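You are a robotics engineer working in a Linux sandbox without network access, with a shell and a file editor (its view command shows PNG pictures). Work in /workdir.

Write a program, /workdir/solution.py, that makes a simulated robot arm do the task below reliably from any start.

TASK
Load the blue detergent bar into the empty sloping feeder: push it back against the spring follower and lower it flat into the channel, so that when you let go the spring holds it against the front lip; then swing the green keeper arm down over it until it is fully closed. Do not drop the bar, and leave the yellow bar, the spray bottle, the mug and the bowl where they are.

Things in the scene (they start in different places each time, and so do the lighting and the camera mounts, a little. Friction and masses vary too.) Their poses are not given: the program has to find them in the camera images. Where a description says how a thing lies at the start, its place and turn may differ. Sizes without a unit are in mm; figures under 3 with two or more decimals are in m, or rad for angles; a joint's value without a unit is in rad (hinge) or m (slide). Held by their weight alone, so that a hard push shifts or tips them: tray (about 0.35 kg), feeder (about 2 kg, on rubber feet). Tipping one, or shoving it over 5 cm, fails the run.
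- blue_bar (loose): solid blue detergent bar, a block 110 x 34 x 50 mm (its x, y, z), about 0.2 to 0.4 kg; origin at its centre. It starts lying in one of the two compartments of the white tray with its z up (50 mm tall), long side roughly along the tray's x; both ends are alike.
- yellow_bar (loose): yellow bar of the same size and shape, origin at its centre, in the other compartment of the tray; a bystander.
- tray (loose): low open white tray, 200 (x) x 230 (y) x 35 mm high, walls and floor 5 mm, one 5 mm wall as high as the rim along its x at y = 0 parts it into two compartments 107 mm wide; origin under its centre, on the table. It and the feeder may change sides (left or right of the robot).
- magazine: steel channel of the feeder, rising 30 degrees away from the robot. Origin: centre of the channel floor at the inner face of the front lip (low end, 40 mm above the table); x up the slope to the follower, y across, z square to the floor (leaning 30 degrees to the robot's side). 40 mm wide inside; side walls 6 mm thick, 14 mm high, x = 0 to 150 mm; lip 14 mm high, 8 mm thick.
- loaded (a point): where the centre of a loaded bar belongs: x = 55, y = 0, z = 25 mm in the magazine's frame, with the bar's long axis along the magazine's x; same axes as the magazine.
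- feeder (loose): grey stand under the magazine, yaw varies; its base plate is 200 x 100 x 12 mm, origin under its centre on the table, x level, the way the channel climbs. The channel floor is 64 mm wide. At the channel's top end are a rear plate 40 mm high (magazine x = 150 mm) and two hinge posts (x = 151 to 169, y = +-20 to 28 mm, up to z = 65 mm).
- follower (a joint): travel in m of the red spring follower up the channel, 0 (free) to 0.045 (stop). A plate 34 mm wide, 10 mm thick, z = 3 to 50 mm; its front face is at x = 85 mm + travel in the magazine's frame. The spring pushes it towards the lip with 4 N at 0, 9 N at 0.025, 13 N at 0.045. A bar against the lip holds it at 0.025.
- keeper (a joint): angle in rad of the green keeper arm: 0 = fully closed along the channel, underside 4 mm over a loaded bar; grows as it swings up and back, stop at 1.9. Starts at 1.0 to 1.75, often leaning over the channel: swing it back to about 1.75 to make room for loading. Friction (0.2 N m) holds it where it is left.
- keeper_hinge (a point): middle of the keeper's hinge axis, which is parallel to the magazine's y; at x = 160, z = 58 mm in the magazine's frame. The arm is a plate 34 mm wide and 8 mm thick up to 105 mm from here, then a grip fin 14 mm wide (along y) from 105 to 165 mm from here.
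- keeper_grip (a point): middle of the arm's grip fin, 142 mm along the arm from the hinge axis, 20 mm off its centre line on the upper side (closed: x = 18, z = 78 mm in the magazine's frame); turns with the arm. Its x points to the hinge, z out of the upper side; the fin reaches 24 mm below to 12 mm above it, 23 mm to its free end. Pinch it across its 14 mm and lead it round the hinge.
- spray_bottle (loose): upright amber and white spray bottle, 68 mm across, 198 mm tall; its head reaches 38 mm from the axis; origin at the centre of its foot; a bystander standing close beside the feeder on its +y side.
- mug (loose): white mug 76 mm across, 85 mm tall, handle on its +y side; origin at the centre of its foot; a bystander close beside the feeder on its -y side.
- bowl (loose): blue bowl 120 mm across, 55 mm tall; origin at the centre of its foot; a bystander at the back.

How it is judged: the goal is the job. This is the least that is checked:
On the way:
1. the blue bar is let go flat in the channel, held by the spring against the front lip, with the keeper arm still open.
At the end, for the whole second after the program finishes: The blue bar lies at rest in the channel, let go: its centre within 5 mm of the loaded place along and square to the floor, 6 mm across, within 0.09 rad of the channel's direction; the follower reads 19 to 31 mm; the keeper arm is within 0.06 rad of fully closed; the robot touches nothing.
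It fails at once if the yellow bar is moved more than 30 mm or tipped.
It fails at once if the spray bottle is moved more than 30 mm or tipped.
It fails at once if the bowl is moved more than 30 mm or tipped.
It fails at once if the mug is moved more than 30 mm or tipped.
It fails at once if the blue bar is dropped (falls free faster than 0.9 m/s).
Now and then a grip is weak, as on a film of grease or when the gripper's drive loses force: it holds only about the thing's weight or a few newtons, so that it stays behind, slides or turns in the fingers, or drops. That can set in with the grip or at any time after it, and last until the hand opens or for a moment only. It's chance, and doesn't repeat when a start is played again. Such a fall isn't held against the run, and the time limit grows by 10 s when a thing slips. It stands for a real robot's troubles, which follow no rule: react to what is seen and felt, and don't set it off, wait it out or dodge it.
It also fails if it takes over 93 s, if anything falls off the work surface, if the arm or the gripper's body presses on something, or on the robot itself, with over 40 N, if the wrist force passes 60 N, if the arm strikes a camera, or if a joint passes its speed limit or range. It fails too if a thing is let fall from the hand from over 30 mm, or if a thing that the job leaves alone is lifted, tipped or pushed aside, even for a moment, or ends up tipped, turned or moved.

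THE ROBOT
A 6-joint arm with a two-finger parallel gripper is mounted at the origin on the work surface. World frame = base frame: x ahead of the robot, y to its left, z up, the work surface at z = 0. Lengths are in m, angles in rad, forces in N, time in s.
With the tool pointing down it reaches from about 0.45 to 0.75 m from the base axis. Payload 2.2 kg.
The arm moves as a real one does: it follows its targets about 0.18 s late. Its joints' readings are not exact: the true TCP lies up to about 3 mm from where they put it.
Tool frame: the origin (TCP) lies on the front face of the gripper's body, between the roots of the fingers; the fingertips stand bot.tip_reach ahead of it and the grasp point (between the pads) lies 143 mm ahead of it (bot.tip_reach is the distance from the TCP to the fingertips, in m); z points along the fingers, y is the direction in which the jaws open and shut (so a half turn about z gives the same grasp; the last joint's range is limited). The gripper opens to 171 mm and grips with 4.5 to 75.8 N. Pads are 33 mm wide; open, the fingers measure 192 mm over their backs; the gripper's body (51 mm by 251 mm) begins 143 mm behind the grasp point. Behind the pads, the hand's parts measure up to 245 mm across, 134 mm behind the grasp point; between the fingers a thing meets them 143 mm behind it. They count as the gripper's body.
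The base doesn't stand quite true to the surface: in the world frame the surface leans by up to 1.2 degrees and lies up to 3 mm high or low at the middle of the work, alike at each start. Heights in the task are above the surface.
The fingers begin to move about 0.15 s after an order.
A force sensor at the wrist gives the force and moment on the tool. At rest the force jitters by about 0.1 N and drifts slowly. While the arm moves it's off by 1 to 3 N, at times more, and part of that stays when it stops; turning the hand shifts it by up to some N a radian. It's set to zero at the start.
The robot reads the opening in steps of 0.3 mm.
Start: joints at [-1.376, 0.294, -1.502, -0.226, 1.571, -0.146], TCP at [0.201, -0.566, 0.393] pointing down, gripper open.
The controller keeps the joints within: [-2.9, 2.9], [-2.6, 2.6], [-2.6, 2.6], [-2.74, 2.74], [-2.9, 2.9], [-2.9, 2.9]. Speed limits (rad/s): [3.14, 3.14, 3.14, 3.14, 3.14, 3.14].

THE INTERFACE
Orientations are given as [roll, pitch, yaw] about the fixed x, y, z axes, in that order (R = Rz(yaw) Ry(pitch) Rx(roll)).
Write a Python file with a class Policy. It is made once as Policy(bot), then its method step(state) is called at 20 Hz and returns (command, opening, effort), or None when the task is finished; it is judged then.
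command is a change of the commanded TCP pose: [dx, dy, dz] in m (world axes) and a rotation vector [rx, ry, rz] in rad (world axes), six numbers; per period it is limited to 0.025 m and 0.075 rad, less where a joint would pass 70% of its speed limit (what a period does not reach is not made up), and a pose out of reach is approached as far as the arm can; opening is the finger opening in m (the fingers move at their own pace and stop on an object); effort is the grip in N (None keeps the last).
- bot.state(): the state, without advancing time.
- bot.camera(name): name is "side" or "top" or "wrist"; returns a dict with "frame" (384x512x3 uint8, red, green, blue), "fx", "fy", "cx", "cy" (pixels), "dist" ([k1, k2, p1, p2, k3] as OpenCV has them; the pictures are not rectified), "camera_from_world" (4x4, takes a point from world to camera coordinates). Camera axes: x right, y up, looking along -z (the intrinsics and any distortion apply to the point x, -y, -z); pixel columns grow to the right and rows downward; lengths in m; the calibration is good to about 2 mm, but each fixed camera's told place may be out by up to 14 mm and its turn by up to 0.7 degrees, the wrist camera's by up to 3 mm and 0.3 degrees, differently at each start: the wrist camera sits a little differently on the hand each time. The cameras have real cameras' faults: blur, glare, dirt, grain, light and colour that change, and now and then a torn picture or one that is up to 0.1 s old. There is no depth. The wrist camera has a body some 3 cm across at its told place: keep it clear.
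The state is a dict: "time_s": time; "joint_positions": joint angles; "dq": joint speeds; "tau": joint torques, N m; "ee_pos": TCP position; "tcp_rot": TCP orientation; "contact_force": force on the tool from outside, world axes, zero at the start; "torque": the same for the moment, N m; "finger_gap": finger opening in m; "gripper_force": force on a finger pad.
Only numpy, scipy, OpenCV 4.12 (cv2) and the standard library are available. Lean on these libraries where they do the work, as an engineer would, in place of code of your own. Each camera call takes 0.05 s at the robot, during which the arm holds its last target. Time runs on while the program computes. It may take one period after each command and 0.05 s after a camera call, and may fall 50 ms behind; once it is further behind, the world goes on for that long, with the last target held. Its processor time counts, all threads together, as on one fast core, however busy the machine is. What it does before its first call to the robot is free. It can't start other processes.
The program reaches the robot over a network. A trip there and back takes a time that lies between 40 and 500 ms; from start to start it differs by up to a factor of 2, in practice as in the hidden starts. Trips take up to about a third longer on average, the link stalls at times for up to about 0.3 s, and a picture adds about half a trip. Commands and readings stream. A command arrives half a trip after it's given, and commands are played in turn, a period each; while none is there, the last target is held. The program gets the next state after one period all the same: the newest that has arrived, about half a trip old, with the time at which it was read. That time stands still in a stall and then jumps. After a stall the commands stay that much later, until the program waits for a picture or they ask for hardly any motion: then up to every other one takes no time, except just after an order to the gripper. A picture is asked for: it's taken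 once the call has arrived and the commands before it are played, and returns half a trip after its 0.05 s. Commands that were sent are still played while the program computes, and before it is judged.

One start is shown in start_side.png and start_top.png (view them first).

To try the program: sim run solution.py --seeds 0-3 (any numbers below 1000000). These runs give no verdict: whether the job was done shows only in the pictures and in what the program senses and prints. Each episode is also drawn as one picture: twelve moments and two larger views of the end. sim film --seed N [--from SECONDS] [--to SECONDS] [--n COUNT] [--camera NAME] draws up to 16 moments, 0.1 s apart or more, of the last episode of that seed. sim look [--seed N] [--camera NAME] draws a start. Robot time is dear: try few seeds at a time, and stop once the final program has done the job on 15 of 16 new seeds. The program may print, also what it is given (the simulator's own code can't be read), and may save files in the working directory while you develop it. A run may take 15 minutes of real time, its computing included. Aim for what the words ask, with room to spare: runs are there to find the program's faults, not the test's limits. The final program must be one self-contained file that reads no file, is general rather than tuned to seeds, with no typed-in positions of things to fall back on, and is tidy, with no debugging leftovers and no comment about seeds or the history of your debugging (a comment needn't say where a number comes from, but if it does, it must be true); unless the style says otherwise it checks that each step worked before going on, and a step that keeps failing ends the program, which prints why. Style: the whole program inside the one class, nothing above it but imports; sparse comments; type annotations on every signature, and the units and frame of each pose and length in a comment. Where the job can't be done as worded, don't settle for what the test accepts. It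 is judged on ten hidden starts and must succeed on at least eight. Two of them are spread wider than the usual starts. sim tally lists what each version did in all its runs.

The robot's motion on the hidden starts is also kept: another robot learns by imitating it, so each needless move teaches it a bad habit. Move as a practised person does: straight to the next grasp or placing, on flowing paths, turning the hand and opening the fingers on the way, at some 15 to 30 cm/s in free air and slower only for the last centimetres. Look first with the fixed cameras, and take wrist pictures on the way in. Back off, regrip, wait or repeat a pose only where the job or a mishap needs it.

View /workdir/start_side.png

View /workdir/start_top.png

```bash
cd /workdir; ls -la; sim --help; nproc; python3 -c "import cv2,scipy,numpy;print(cv2.__version__,scipy.__version__,numpy.__version__)"; pip list 2>/dev/null
```

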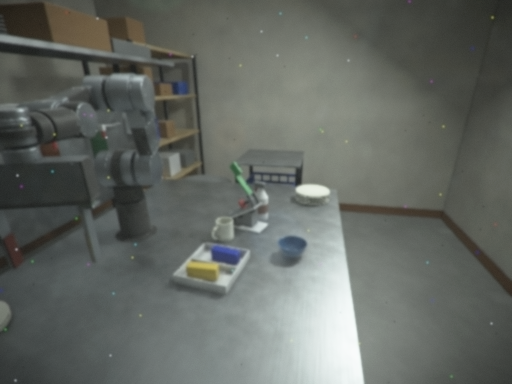

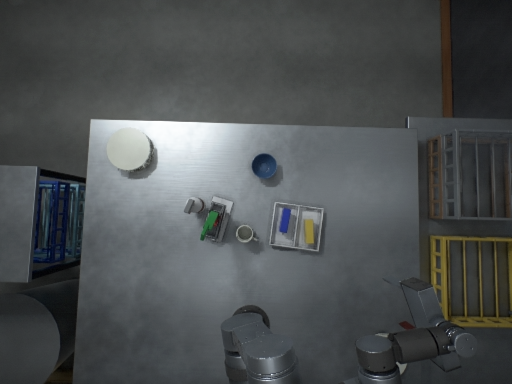

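```text
total 432
drwxr-xr-x  3 agent agent   4096 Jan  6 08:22 .
drwxr-xr-x 23 root  root    4096 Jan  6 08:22 ..
drwxr-xr-x  2 agent agent   4096 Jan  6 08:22 pics
-rw-r--r--  1 agent agent 216831 Jan  1  1970 start_side.png
-rw-r--r--  1 agent agent 209608 Jan  1  1970 start_top.png
usage: sim [-h] {run,look,film,tally} ...

positional arguments:
  {run,look,film,tally}

options:
  -h, --help            show this help message and exit
4
4.12.0 1.16.1 2.3.5
```

```bash
cd /workdir; for c in run look film tally; do sim $c --help; done; ls pics; sim tally; python3 -c "import matplotlib" ; python3 -c "import PIL"
```

```text
usage: sim run [-h] [--seeds SEEDS] [--film] program

positional arguments:
  program

options:
  -h, --help     show this help message and exit
  --seeds SEEDS
  --film
usage: sim look [-h] [--seed SEED] [--camera CAMERA]

options:
  -h, --help       show this help message and exit
  --seed SEED
  --camera CAMERA
usage: sim film [-h] [--seed SEED] [--from START] [--to STOP] [--n N]
                [--camera CAMERA]

options:
  -h, --help       show this help message and exit
  --seed SEED
  --from START
  --to STOP
  --n N
  --camera CAMERA
usage: sim tally [-h] [program]

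positional arguments:
  program

options:
  -h, --help  show this help message and exit
no runs yet
Traceback (most recent call last):
  File "<string>", line 1, in <module>
    import matplotlib
ModuleNotFoundError: No module named 'matplotlib'
```

```bash
cd /workdir; mkdir -p dev data; cat > dev/p0.py <<'E'
import numpy as np, pickle, time, os
class Policy:
    def __init__(s, bot):
        s.bot=bot
    def step(s, st):
        np.set_printoptions(precision=4,suppress=True)
        d={'st':st}
        print(st, s.bot.tip_reach, [a for a in dir(s.bot) if a[0]!='_'])
        for n in ('top','side','wrist'):
            d[n]=s.bot.camera(n); print(n,{k:v for k,v in d[n].items() if k!='frame'}, s.bot.state()['time_s'])
        pickle.dump(d,open('data/p0_%d.pkl'%len([f for f in os.listdir('data') if f.startswith('p0')]),'wb'))
        return None
E
sim run dev/p0.py --seeds 0; ls data pics
```

```text
seed 0: ran (1.79 s)
  peaks (forces smoothed over 0.04 s; joint_speed as a share of its limit): {'wrist_N': 0.31, 'joint_speed': 0.0}
  printed:
    {'time_s': 0.0, 'joint_positions': array([-1.3763,  0.3023, -1.5123, -0.2203,  1.571 , -0.1463]), 'dq': array([-0.0018,  0.004 , -0.0089,  0.0027, -0.0045,  0.0002]), 'tau': array([ -0.0965, -44.1009,  27.4766,  -6.3041,  -0.0737,   0.01  ]), 'ee_pos': array([ 0.2   , -0.5629,  0.3817]), 'tcp_rot': array([-3.138 ,  0.0231, -1.2299]), 'contact_force': array([0., 0., 0.]), 'torque': array([-0.0001, -0.0009,  0.0006]), 'gripper_force': 0.0, 'finger_gap': 0.17146499999999998} 0.1541 ['PlanningError', 'camera', 'state', 'tip_reach']
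    top {'fx': 280.0586666666667, 'fy': 280.0586666666667, 'cx': 254.54000000000002, 'cy': 192.07066666666665, 'dist': array([0., 0., 0., 0., 0.]), 'camera_from_world': array([[-0.0132, -0.9998,  0.0162, -0.0159],
           [ 0.9961, -0.0117,  0.0871, -0.6207],
           [-0.0868,  0.0173,  0.9961, -1.2797],
           [ 0.    ,  0.    ,  0.    ,  1.    ]])} 0.125
    side {'fx': 280.25600000000003, 'fy': 280.25600000000003, 'cx': 260.108, 'cy': 199.564, 'dist': array([0., 0., 0., 0., 0.]), 'camera_from_world': array([[ 0.9784,  0.2062,  0.0145, -0.588 ],
           [-0.0927,  0.3751,  0.9223, -0.1132],
           [ 0.1848, -0.9038,  0.3861, -1.342 ],
           [ 0.    ,  0.    ,  0.    ,  1.    ]])} 0.2667
    wrist {'fx': 185.9648105436573, 'fy': 185.89522240527182, 'cx': 263.0281713344316, 'cy': 195.2451070840198, 'dist': array([0., 0., 0., 0., 0.]), 'camera_from_world': array([[-0.9429, -0.3329, -0.0029,  0.0143],
           [ 0.3227, -0.9119, -0.2537, -0.5427],
           [ 0.0819, -0.2401,  0.9673, -0.6234],
           [ 0.    ,  0.    ,  0.    ,  1.    ]])} 0.4583
1 run
data:
p0_0.pkl

pics:
```

```bash
cd /workdir; cat > dev/a.py <<'E'
import pickle,numpy as np,cv2
from scipy.spatial.transform import Rotation as R
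np.set_printoptions(precision=4,suppress=True)
d=pickle.load(open('data/p0_0.pkl','rb'))
st=d['st'];T=np.eye(4);T[:3,:3]=R.from_euler('xyz',st['tcp_rot']).as_matrix();T[:3,3]=st['ee_pos']
print(T)
for n in('top','side','wrist'): print(np.linalg.inv(d[n]['camera_from_world']))
print(np.linalg.inv(T)@np.linalg.inv(d['wrist']['camera_from_world']))
cv2.imwrite('pics/a.png',cv2.resize(d['wrist']['frame'][...,::-1],None,fx=2,fy=2))
cv2.imwrite('pics/b.png',np.vstack([cv2.resize(d[n]['frame'][130:290,150:350,::-1],None,fx=5,fy=5,interpolation=cv2.INTER_CUBIC) for n in ('top','side')]))
E
python3 dev/a.py
```

View /workdir/pics/a.png

View /workdir/pics/b.png

```text
[[ 0.3342 -0.9425 -0.0044  0.2   ]
 [-0.9422 -0.3342  0.023  -0.5629]
 [-0.0231 -0.0036 -0.9997  0.3817]
 [ 0.      0.      0.      1.    ]]
[[-0.0132  0.9961 -0.0868  0.507 ]
 [-0.9998 -0.0117  0.0173 -0.001 ]
 [ 0.0162  0.0871  0.9961  1.329 ]
 [ 0.      0.      0.      1.    ]]
[[ 0.9784 -0.0927  0.1848  0.8128]
 [ 0.2062  0.3751 -0.9038 -1.0491]
 [ 0.0145  0.9223  0.3861  0.631 ]
 [ 0.      0.      0.      1.    ]]
[[-0.9429  0.3227  0.0819  0.2397]
 [-0.3329 -0.9119 -0.2401 -0.6398]
 [-0.0029 -0.2537  0.9673  0.4654]
 [ 0.      0.      0.      1.    ]]
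[[-0.0014  0.9729  0.2312  0.0838]
 [ 1.      0.0015 -0.0004 -0.012 ]
 [-0.0007  0.2312 -0.9729 -0.0856]
 [ 0.      0.      0.      1.    ]]
```

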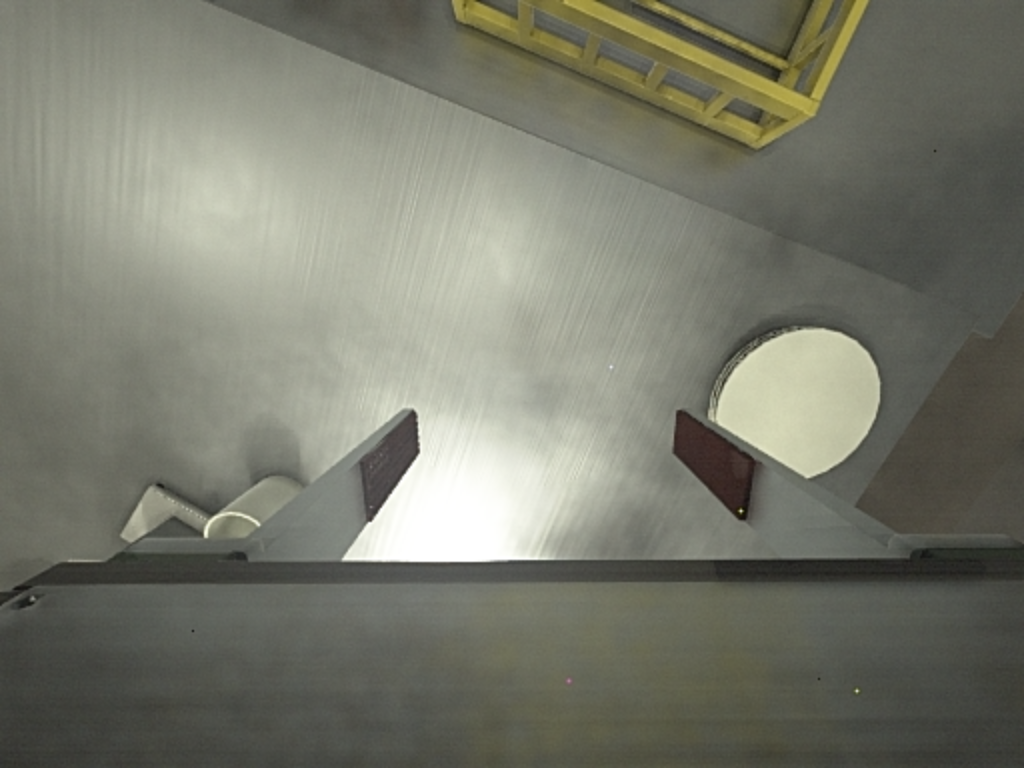

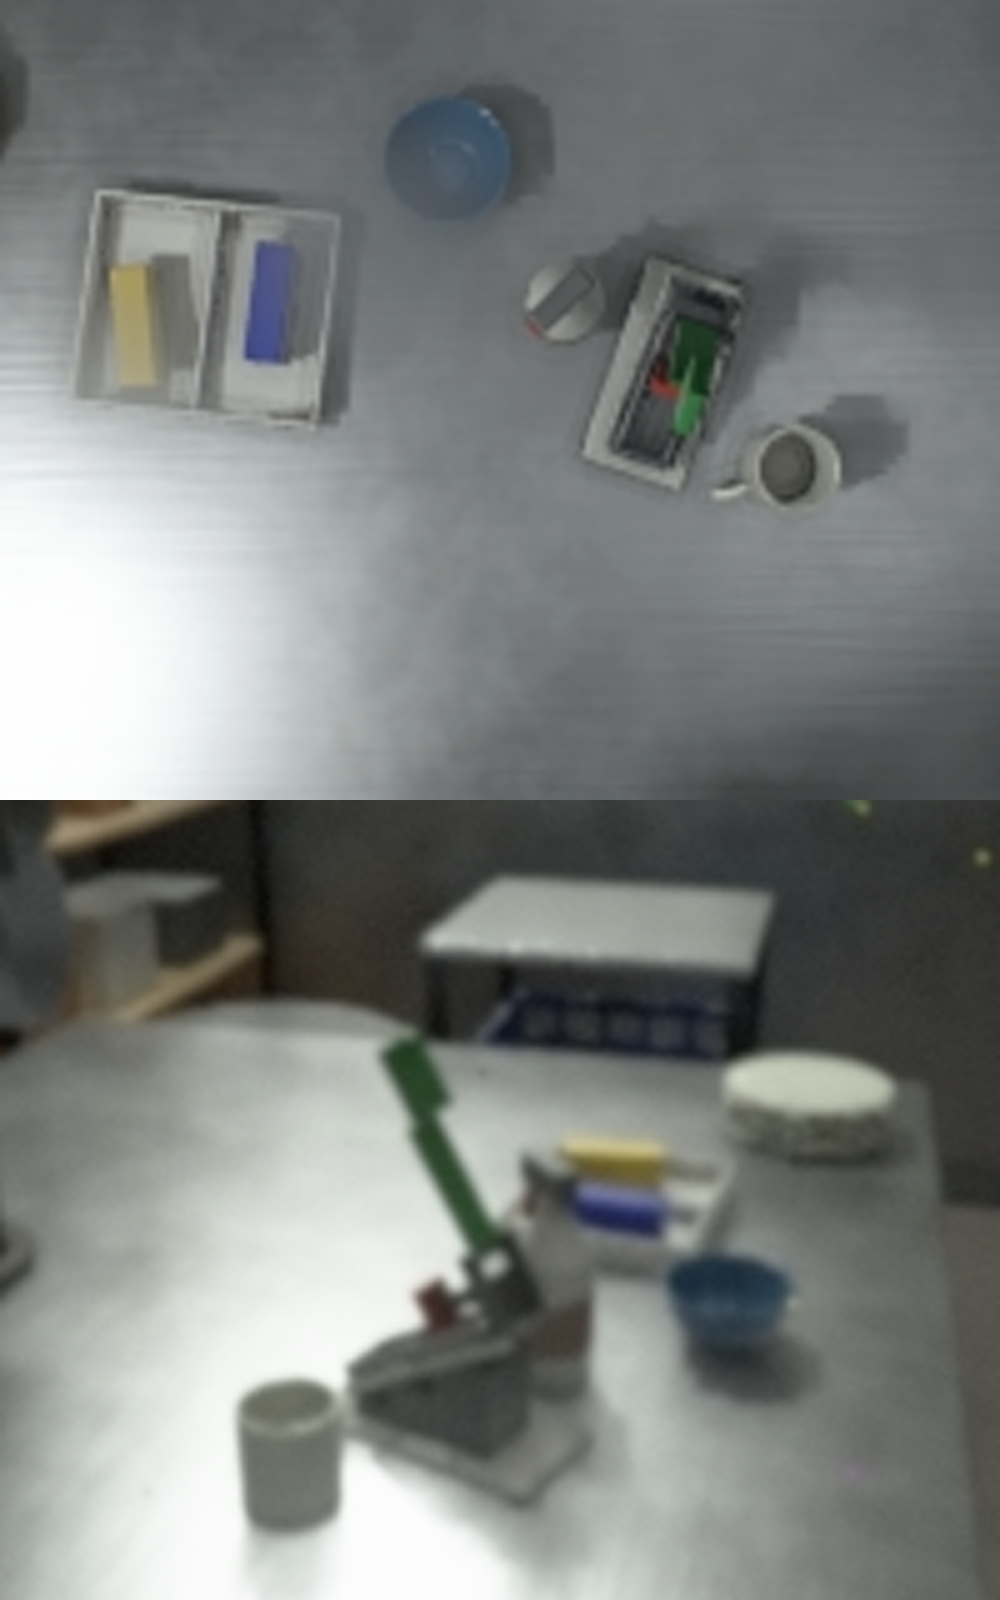

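```bash
cd /workdir; cat > dev/p1.py <<'E'
import numpy as np, pickle, os, cv2
from scipy.spatial.transform import Rotation as R
class Policy:
    def __init__(s, bot):
        s.bot=bot; s.g=None; s.log=[]; s.pics=[]; s.open=0.1
    def step(s, st):
        s.st=st
        if s.g is None:
            s.p=st['ee_pos'].copy(); s.R=R.from_euler('xyz',st['tcp_rot']); s.g=s.run()
        c=next(s.g,None)
        s.log.append((st,s.p.copy(),s.R.as_rotvec()))
        if c is None:
            pickle.dump((s.log,s.pics),open('data/p1_%d.pkl'%len([f for f in os.listdir('data') if f.startswith('p1')]),'wb'));return None
        return c,s.open,20
    def move(s,g,Rt,v=0.25):
        p=g-Rt.apply([0,0,0.143]); p0=s.p.copy(); R0=s.R; w=(Rt*R0.inv()).as_rotvec()
        n=int(max(np.linalg.norm(p-p0)/v,np.linalg.norm(w)/0.7,0.4)*20*1.2)
        for i in range(1,n+1):
            u=(1-np.cos(np.pi*i/n))/2
            q=p0+u*(p-p0); Rq=R.from_rotvec(w*u)*R0
            c=np.r_[q-s.p,(Rq*s.R.inv()).as_rotvec()]; s.p=q;s.R=Rq
            yield c
        for i in range(10): yield np.zeros(6)
    def pic(s,n):
        c=s.bot.camera(n); s.pics.append((n,c,s.st)); return c
    def loc(s,c,m,z):
        n,l,stt,cen=cv2.connectedComponentsWithStats(m.astype(np.uint8)); k=1+np.argmax(stt[1:,4])
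        v,u=np.nonzero(l==k); T=np.linalg.inv(c['camera_from_world'])
        d=np.c_[(u-c['cx'])/c['fx'],-(v-c['cy'])/c['fy'],-np.ones(len(u))]@T[:3,:3].T
        P=T[:3,3]+d*((z-T[2,3])/d[:,2:]); return P.mean(0)
    def run(s):
        c=s.pic('top'); s.pic('side')
        h=cv2.cvtColor(c['frame'],cv2.COLOR_RGB2HSV).astype(int); roi=np.zeros(h.shape[:2],bool); roi[130:280,130:380]=1
        b=s.loc(c,roi&(abs(h[...,0]-118)<8)&(h[...,1]>90),0.05)
        g=s.loc(c,roi&(abs(h[...,0]-62)<18)&(h[...,1]>90),0.22)
        print(b,g)
        def ori(yaw,tilt): return R.from_euler('z',yaw)*R.from_euler('y',-tilt)*R.from_euler('x',np.pi)
        yaw=-0.3
        yield from s.move(np.array([0.48,-0.35,0.36]),ori(-0.7,0))
        s.pic('wrist')
        yield from s.move(np.array([g[0],g[1],0.35]),ori(yaw,0)); s.pic('wrist')
        d=np.array([np.cos(yaw),np.sin(yaw),0])
        yield from s.move(np.r_[g[:2],0.34]-0.05*d,ori(yaw,0.5)); s.pic('wrist')
        yield from s.move(np.r_[g[:2],0.25]-0.14*d,ori(yaw,0.52)); s.pic('wrist')
        yield from s.move(np.r_[g[:2],0.18]-0.14*d,ori(yaw,0.52)); s.pic('wrist');s.pic('side');s.pic('top')
        s.open=0.034
        yield from s.move(np.r_[g[:2],0.35]-0.14*d,ori(yaw,0.2)); s.pic('wrist')
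        s.open=0.07
        yield from s.move(np.r_[b[:2],0.35],ori(0,0)); s.pic('wrist')
        yield from s.move(np.r_[b[:2],0.13],ori(0,0)); s.pic('wrist')
E
sim run dev/p1.py --seeds 0; ls pics
```

```text
seed 0: ran (15.82 s)
  peaks (forces smoothed over 0.04 s; joint_speed as a share of its limit): {'wrist_N': 2.77, 'joint_speed': 0.68}
  printed:
    [0.62424963 0.21353005 0.05      ] [ 0.5575014  -0.15364525  0.22      ]
seed 0 drawn, picture: /workdir/pics/film_2_0.png
1 run
a.png
b.png
film_2_0.png
```

```bash
cd /workdir; cat > dev/a.py <<'E'
import pickle,numpy as np,cv2
from scipy.spatial.transform import Rotation as R
np.set_printoptions(precision=4,suppress=True,linewidth=200)
log,pics=pickle.load(open('data/p1_0.pkl','rb'))
W=[c for n,c,st in pics if n=='wrist']
for n,c,st in pics:
    if n!='wrist':continue
    T=np.eye(4);T[:3,:3]=R.from_euler('xyz',st['tcp_rot']).as_matrix();T[:3,3]=st['ee_pos']
    X=np.linalg.inv(T)@np.linalg.inv(c['camera_from_world']);print(X[:3,3],R.from_matrix(X[:3,:3]).as_rotvec(),st['joint_positions'])
im=[cv2.resize(c['frame'][40:300,120:420,::-1],None,fx=2,fy=2,interpolation=cv2.INTER_CUBIC) for c in W]
cv2.imwrite('pics/a.png',np.vstack([np.hstack(im[0:3]),np.hstack(im[3:6]),np.hstack(im[6:8]+[im[0]*0])]))
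for st,p,r in log[::3]: print(round(st['time_s'],3),p,(st['ee_pos']-p)*1000,(R.from_euler('xyz',st['tcp_rot'])*R.from_rotvec(r).inv()).as_rotvec(),st['contact_force'].round(1),round(st['finger_gap'],4))
E
python3 dev/a.py
```

View /workdir/pics/a.png

View /workdir/pics/film_2_0.png

```text
[ 0.0839 -0.0122 -0.0857] [2.0963 2.0987 0.2451] [-0.781   0.2576 -1.1434  0.1469  1.569  -0.08  ]
[ 0.0838 -0.0122 -0.0855] [2.0963 2.0985 0.2454] [-0.4259  0.1963 -1.2546  0.0965  1.5701 -0.1243]
[ 0.0835 -0.0119 -0.0854] [2.0959 2.0993 0.2454] [-0.4893 -0.2854 -2.2566 -0.9178  1.6611 -0.1649]
[ 0.0837 -0.012  -0.0855] [2.0958 2.0989 0.2456] [-0.5328 -0.4439 -2.6007 -1.0889  1.6819 -0.2035]
[ 0.0837 -0.012  -0.0854] [2.0958 2.0988 0.2455] [-0.507  -0.1412 -2.6011 -1.3633  1.6639 -0.1839]
[ 0.0839 -0.012  -0.0865] [2.0961 2.0992 0.2445] [-0.4631 -0.2418 -1.6555 -0.0057  1.5956 -0.1607]
[ 0.0836 -0.0119 -0.086 ] [2.0963 2.0994 0.2449] [ 0.1435  0.8671 -0.0007  0.7194  1.5728  0.1527]
[ 0.0839 -0.012  -0.0845] [2.0951 2.0981 0.2464] [0.1438 1.8031 1.2459 1.0261 1.573  0.1527]
0.0 [ 0.2006 -0.5624  0.3819] [-0.5635 -0.4285 -0.2442] [ 0.      0.     -0.0011] [0. 0. 0.] 0.1715
0.45 [ 0.209  -0.5561  0.3855] [-8.9176 -6.7776 -3.8972] [ 0.0007  0.0003 -0.0169] [-0.  -0.2  0.1] 0.1715
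0.6 [ 0.2268 -0.5425  0.3933] [-25.2733 -19.4624  -9.8417] [-0.0006  0.0006 -0.0478] [-1.1 -0.4 -1.4] 0.1663
0.717 [ 0.2527 -0.5228  0.4045] [-44.4039 -35.6364 -12.9439] [-0.0102 -0.0014 -0.0844] [-1.2 -0.8  0. ] 0.1525
0.892 [ 0.285  -0.4983  0.4185] [-57.1231 -46.8044 -14.2112] [-0.0178 -0.0048 -0.1092] [ 0.4 -0.2 -0.2] 0.1304
1.05 [ 0.3212 -0.4707  0.4342] [-71.0914 -57.079  -20.9641] [-0.0146 -0.0042 -0.1357] [-0.6 -0.3 -0.3] 0.1104
1.183 [ 0.3588 -0.4421  0.4505] [-82.0704 -65.2635 -26.317 ] [-0.0123 -0.0045 -0.1565] [-0.3 -0.4 -0.5] 0.1007
1.35 [ 0.395  -0.4146  0.4662] [-79.4339 -63.581  -24.5273] [-0.0133 -0.0067 -0.1516] [-0.9  0.7 -1.4] 0.1001
1.492 [ 0.4273 -0.3901  0.4802] [-76.7609 -61.5879 -23.2227] [-0.0131 -0.0085 -0.1464] [0.2 0.7 0.2] 0.1001
1.65 [ 0.4533 -0.3703  0.4914] [-64.6204 -51.9747 -16.7932] [-0.0146 -0.0118 -0.1229] [0.2 1.  1.1] 0.1001
1.8 [ 0.4711 -0.3568  0.4991] [-49.788  -40.3839 -10.3172] [-0.0146 -0.0138 -0.0945] [-0.5  0.7 -0.2] 0.1001
1.95 [ 0.4794 -0.3504  0.5028] [-31.2895 -26.0387  -2.4219] [-0.0152 -0.015  -0.0591] [ 1.2  0.6 -0.2] 0.1001
2.1 [ 0.48  -0.35   0.503] [-12.6609 -11.5959   5.4904] [-0.0161 -0.016  -0.0235] [0.1 0.6 0.6] 0.1001
2.242 [ 0.48  -0.35   0.503] [-3.0409 -4.5686  9.5438] [-0.0171 -0.016  -0.0057] [0.2 0.3 0.4] 0.1001
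2.4 [ 0.48  -0.35   0.503] [-0.5202 -3.0895 10.2369] [-0.0169 -0.0147 -0.0015] [-0.4  0.2 -0.4] 0.1001
2.55 [ 0.4805 -0.3488  0.5029] [-0.5557 -4.1773 10.7856] [-0.0174 -0.0151 -0.0035] [-0.4 -0.1 -0.2] 0.1001
2.9 [ 0.4874 -0.3312  0.502 ] [ -7.0204 -21.4583  11.8095] [-0.0173 -0.0156 -0.0384] [-0.3 -0.2 -0.2] 0.1001
3.05 [ 0.5012 -0.2964  0.5003] [-19.2333 -53.0716  12.9161] [-0.0162 -0.015  -0.1026] [-0.8 -1.5  0.2] 0.1001
3.2 [ 0.5188 -0.2518  0.498 ] [-29.6025 -79.5471  14.0344] [-0.0152 -0.0157 -0.1563] [-1.3 -1.7 -0.2] 0.1001
3.35 [ 0.5363 -0.2073  0.4957] [-33.6571 -90.2318  15.6468] [-0.015  -0.0183 -0.1784] [-1.1 -1.9  0.3] 0.1001
3.5 [ 0.5501 -0.1724  0.494 ] [-30.3896 -82.192   15.5612] [-0.0134 -0.0199 -0.1623] [ 0.2  0.3 -0.8] 0.1001
3.642 [ 0.557  -0.1549  0.4931] [-21.3421 -58.8928  14.5291] [-0.0118 -0.0211 -0.1151] [-1.1  0.5 -1.4] 0.1001
3.8 [ 0.5575 -0.1536  0.493 ] [ -8.1805 -23.762   13.3208] [-0.011  -0.0225 -0.0441] [0.2 0.9 0.5] 0.1001
3.942 [ 0.5575 -0.1536  0.493 ] [-1.9484 -7.0893 11.6936] [-0.0101 -0.0215 -0.0102] [-0.5  1.5 -0.7] 0.1001
4.1 [ 0.5575 -0.1536  0.493 ] [-0.238  -3.8186 10.6121] [-0.0099 -0.0202 -0.0027] [-0.6  0.  -0.2] 0.1001
4.25 [ 0.5565 -0.1533  0.4928] [ 1.0925 -3.7299 11.1939] [-0.0091 -0.017  -0.0016] [-0.5 -0.   0.1] 0.1001
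4.575 [ 0.5427 -0.1491  0.4894] [15.2085 -7.425  14.5028] [ 0.0089  0.0412 -0.0005] [-0.8  0.  -0.5] 0.1001
4.717 [ 0.5164 -0.1409  0.483 ] [ 39.8909 -14.9711  19.8843] [ 0.0387  0.1391 -0.0001] [ 0.4 -0.5  0.2] 0.1001
4.875 [ 0.4854 -0.1313  0.4755] [ 56.5425 -19.9702  24.1408] [ 0.0599  0.2069 -0.0001] [-0.1 -0.7 -0.3] 0.1001
5.025 [ 0.459  -0.1232  0.4691] [ 58.9092 -20.695   26.5816] [ 0.0622  0.2142 -0.0005] [ 0.3 -0.4  0. ] 0.1001
5.175 [ 0.4452 -0.1189  0.4657] [ 43.3278 -15.7905  23.4486] [ 0.0426  0.1505 -0.0009] [-1.2 -1.2 -0.7] 0.1001
5.325 [ 0.4442 -0.1186  0.4655] [19.0619 -8.1169 17.3841] [ 0.0121  0.053  -0.0012] [-1.7  0.2 -1.2] 0.1001
5.475 [ 0.4442 -0.1186  0.4655] [ 4.7517 -3.5193 13.6022] [-0.0058 -0.0032 -0.0013] [-1.6  0.3 -0.7] 0.1001
5.625 [ 0.4442 -0.1186  0.4655] [ 1.2524 -2.4989 13.1872] [-0.011  -0.0203 -0.0012] [-0.9  0.2 -0.1] 0.1001
5.775 [ 0.4427 -0.1181  0.4639] [ 2.2427 -3.0288 13.7958] [-0.0109 -0.0219 -0.0015] [-0.4 -0.2 -0.2] 0.1001
6.108 [ 0.4221 -0.1118  0.4426] [22.5579 -9.4686 34.1219] [-0.0088 -0.017  -0.0017] [-0.3 -0.  -0.3] 0.1001
6.25 [ 0.3886 -0.1014  0.408 ] [ 52.12   -18.8796  64.2616] [-0.0071 -0.0115 -0.0017] [ 0.4 -0.7  1.2] 0.1001
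6.408 [ 0.3618 -0.0931  0.3802] [ 58.1423 -20.7935  70.304 ] [-0.0065 -0.0099 -0.0015] [ 0.2 -0.4  0.2] 0.1001
6.55 [ 0.3559 -0.0913  0.3741] [ 38.3395 -14.4616  48.6883] [-0.0046 -0.0064 -0.0019] [-3.3 -0.3 -2.9] 0.1001
6.7 [ 0.3559 -0.0913  0.3741] [ 26.2015 -10.485   38.5331] [-0.003  -0.0003 -0.0018] [-0.6  0.2 -0.6] 0.1001
6.858 [ 0.3559 -0.0913  0.3741] [23.5135 -9.6905 36.9915] [-0.0022  0.0029 -0.0014] [-0.6 -0.  -0.2] 0.1001
7.008 [ 0.3559 -0.0913  0.3741] [22.8688 -9.4688 35.4897] [-0.0006  0.0061 -0.0013] [-0.6 -0.2 -0.3] 0.1001
7.325 [ 0.3559 -0.0913  0.3566] [22.5332 -9.3141 52.5914] [-0.0002  0.0068 -0.0013] [-0.4  0.  -0.2] 0.1001
7.483 [ 0.3559 -0.0913  0.3216] [23.6274 -9.6739 87.1535] [-0.0011  0.0054 -0.0009] [-0.9  0.2  0.4] 0.1001
7.617 [ 0.3559 -0.0913  0.3041] [ 30.7201 -11.8638  96.2088] [ 0.0002  0.0107 -0.0011] [-0.9  0.2  0.6] 0.1001
7.783 [ 0.3559 -0.0913  0.3041] [ 44.0236 -16.0188  73.5429] [ 0.0082  0.0306 -0.0014] [ 0.3  0.3 -0.8] 0.1001
7.925 [ 0.3559 -0.0913  0.3041] [ 49.8739 -17.6533  60.0509] [ 0.0137  0.0432 -0.0015] [-0.2  0.2 -1.3] 0.1001
8.083 [ 0.3559 -0.0913  0.3041] [ 51.3348 -17.7003  60.0692] [ 0.01    0.0379 -0.0013] [-0.3  0.2 -0. ] 0.1001
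8.708 [ 0.3571 -0.0917  0.3097] [ 50.21   -17.055   53.7506] [ 0.0069  0.029  -0.0012] [-0.6 -0.2 -0.1] 0.1001
8.85 [ 0.3632 -0.0935  0.3373] [ 44.1187 -15.1793  25.8501] [-0.0065 -0.015  -0.0012] [-0.7  0.1  0.3] 0.1001
9.008 [ 0.3727 -0.0965  0.381 ] [ 36.2355 -12.7919 -12.8697] [-0.0184 -0.0604 -0.0016] [-1.  -0.1 -1.4] 0.0894
9.158 [ 0.3832 -0.0997  0.4289] [ 32.6734 -11.8426 -35.2398] [-0.0309 -0.0993 -0.0012] [-0.5  0.  -1.3] 0.0707
9.3 [ 0.3918 -0.1024  0.4684] [ 33.492  -12.2582 -36.5809] [-0.0346 -0.1085 -0.0008] [-1.  -0.4 -1.4] 0.0524
9.45 [ 0.3963 -0.1038  0.4887] [ 39.1974 -14.0836 -10.1159] [-0.0244 -0.0732 -0.0007] [-0.3 -0.1  1. ] 0.0362
9.608 [ 0.3966 -0.1039  0.4901] [ 46.983  -16.4142  29.9292] [-0.0068 -0.0146 -0.0006] [ 0.9 -0.7  2.6] 0.0342
9.758 [ 0.3966 -0.1039  0.4901] [ 50.4626 -17.366   48.7458] [ 0.0041  0.0198 -0.0006] [-0.  -0.3  1.2] 0.0342
9.908 [ 0.3966 -0.1039  0.4901] [ 50.8268 -17.301   52.8041] [ 0.0085  0.0327 -0.0005] [-0.7 -0.  -0.1] 0.0342
10.042 [ 0.397  -0.1033  0.4902] [ 50.2991 -17.7668  54.3333] [ 0.0087  0.0338 -0.0011] [-0.9  0.1 -0.1] 0.0342
10.392 [ 0.4031 -0.0948  0.4902] [ 44.375  -26.3572  55.6172] [ 0.0071  0.0279 -0.0092] [-0.6 -0.1 -0.3] 0.0342
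10.533 [ 0.4161 -0.0767  0.4904] [ 32.5559 -42.8315  55.7162] [ 0.0048  0.0176 -0.0252] [-0.9 -0.8  0. ] 0.0383
10.683 [ 0.4352 -0.05    0.4906] [ 19.94   -60.5739  55.7424] [ 0.0026  0.0063 -0.042 ] [-0.7 -0.9  0.7] 0.0559
10.842 [ 0.4592 -0.0166  0.4909] [  9.288  -75.8633  55.3778] [ 0.001  -0.0026 -0.0556] [-1.4 -1.3 -0.8] 0.0693
10.992 [0.4865 0.0214 0.4913] [ -0.3282 -89.5718  55.3714] [-0.0012 -0.0109 -0.0684] [-1.2 -0.9 -0.3] 0.07
11.142 [0.5153 0.0616 0.4916] [ -5.7704 -97.7877  55.1684] [-0.0026 -0.0151 -0.0756] [-1.9 -0.5  0.2] 0.07
11.292 [0.5438 0.1013 0.492 ] [  -7.2761 -100.5272   54.8819] [-0.0038 -0.0157 -0.0777] [-1.5 -0.9  0.1] 0.07
11.425 [0.5701 0.138  0.4923] [  -8.0857 -102.1616   54.5239] [-0.0051 -0.0157 -0.079 ] [-0.6 -1.6 -1.8] 0.07
11.583 [0.5926 0.1694 0.4926] [ -0.2412 -91.7936  54.0554] [-0.0063 -0.008  -0.069 ] [-1.1  0.3 -0.3] 0.07
11.742 [0.6098 0.1934 0.4928] [ 10.9135 -76.6296  53.6863] [-0.0066  0.0024 -0.0548] [ 0.  -1.5  0.1] 0.07
11.883 [0.6206 0.2084 0.493 ] [ 21.7721 -61.8998  53.5527] [-0.0061  0.0118 -0.0411] [-0.3  0.1 -0.4] 0.07
12.033 [0.6242 0.2135 0.493 ] [ 32.2626 -48.0745  52.4168] [-0.0055  0.0179 -0.0286] [-0.1 -0.4  0.8] 0.07
12.183 [0.6242 0.2135 0.493 ] [ 36.5695 -35.2373  44.2021] [-0.0036  0.0255 -0.0154] [-0.2  0.4 -1. ] 0.07
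12.342 [0.6242 0.2135 0.493 ] [ 36.1181 -29.7381  44.4288] [-0.0019  0.0227 -0.0093] [-0.7  0.5 -0.3] 0.07
12.492 [0.6242 0.2135 0.493 ] [ 35.2558 -29.603   47.7826] [-0.0008  0.0171 -0.0092] [-0.6  0.   0.1] 0.07
12.808 [0.6242 0.2135 0.4881] [ 34.7682 -29.5993  53.8583] [-0.0002  0.0157 -0.0093] [-0.4  0.2 -0. ] 0.07
12.958 [0.6242 0.2135 0.4636] [ 33.8676 -29.6121  79.5037] [-0.0001  0.0152 -0.0091] [-0.5 -0.4 -0.1] 0.07
13.117 [0.6242 0.2135 0.4232] [ 34.1774 -29.458  117.4212] [ 0.0014  0.0049 -0.0089] [-1.3  0.1  2.4] 0.07
13.267 [0.6242 0.2135 0.3748] [ 35.9951 -29.2672 138.7792] [ 0.0007  0.0095 -0.009 ] [-1.2  0.5  0.4] 0.07
13.408 [0.6242 0.2135 0.328 ] [ 36.4865 -29.1928 149.5847] [ 0.0008  0.0092 -0.009 ] [-0.2  0.2  0.9] 0.07
13.558 [0.6242 0.2135 0.2921] [ 36.6193 -29.2124 137.4745] [ 0.0004  0.0121 -0.0091] [-1.1 -0.1 -0.3] 0.07
13.717 [0.6242 0.2135 0.2742] [ 35.9685 -29.2816 105.7373] [-0.0002  0.0161 -0.0091] [-1.4  0.5 -1.1] 0.07
13.867 [0.6242 0.2135 0.273 ] [ 35.068  -29.3632  70.7084] [-0.0008  0.0196 -0.009 ] [-1.4 -0.2 -1.2] 0.07
14.017 [0.6242 0.2135 0.273 ] [ 34.4503 -29.4187  52.4288] [-0.0009  0.0207 -0.0089] [-1.  -0.2 -1.5] 0.07
14.167 [0.6242 0.2135 0.273 ] [ 34.6186 -29.4283  51.5467] [ 0.0001  0.0136 -0.009 ] [-0.8  0.   0.5] 0.07
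14.308 [0.6242 0.2135 0.273 ] [ 34.6332 -29.4256  51.2846] [ 0.0003  0.0127 -0.009 ] [-0.9 -0.1  0.2] 0.07
```

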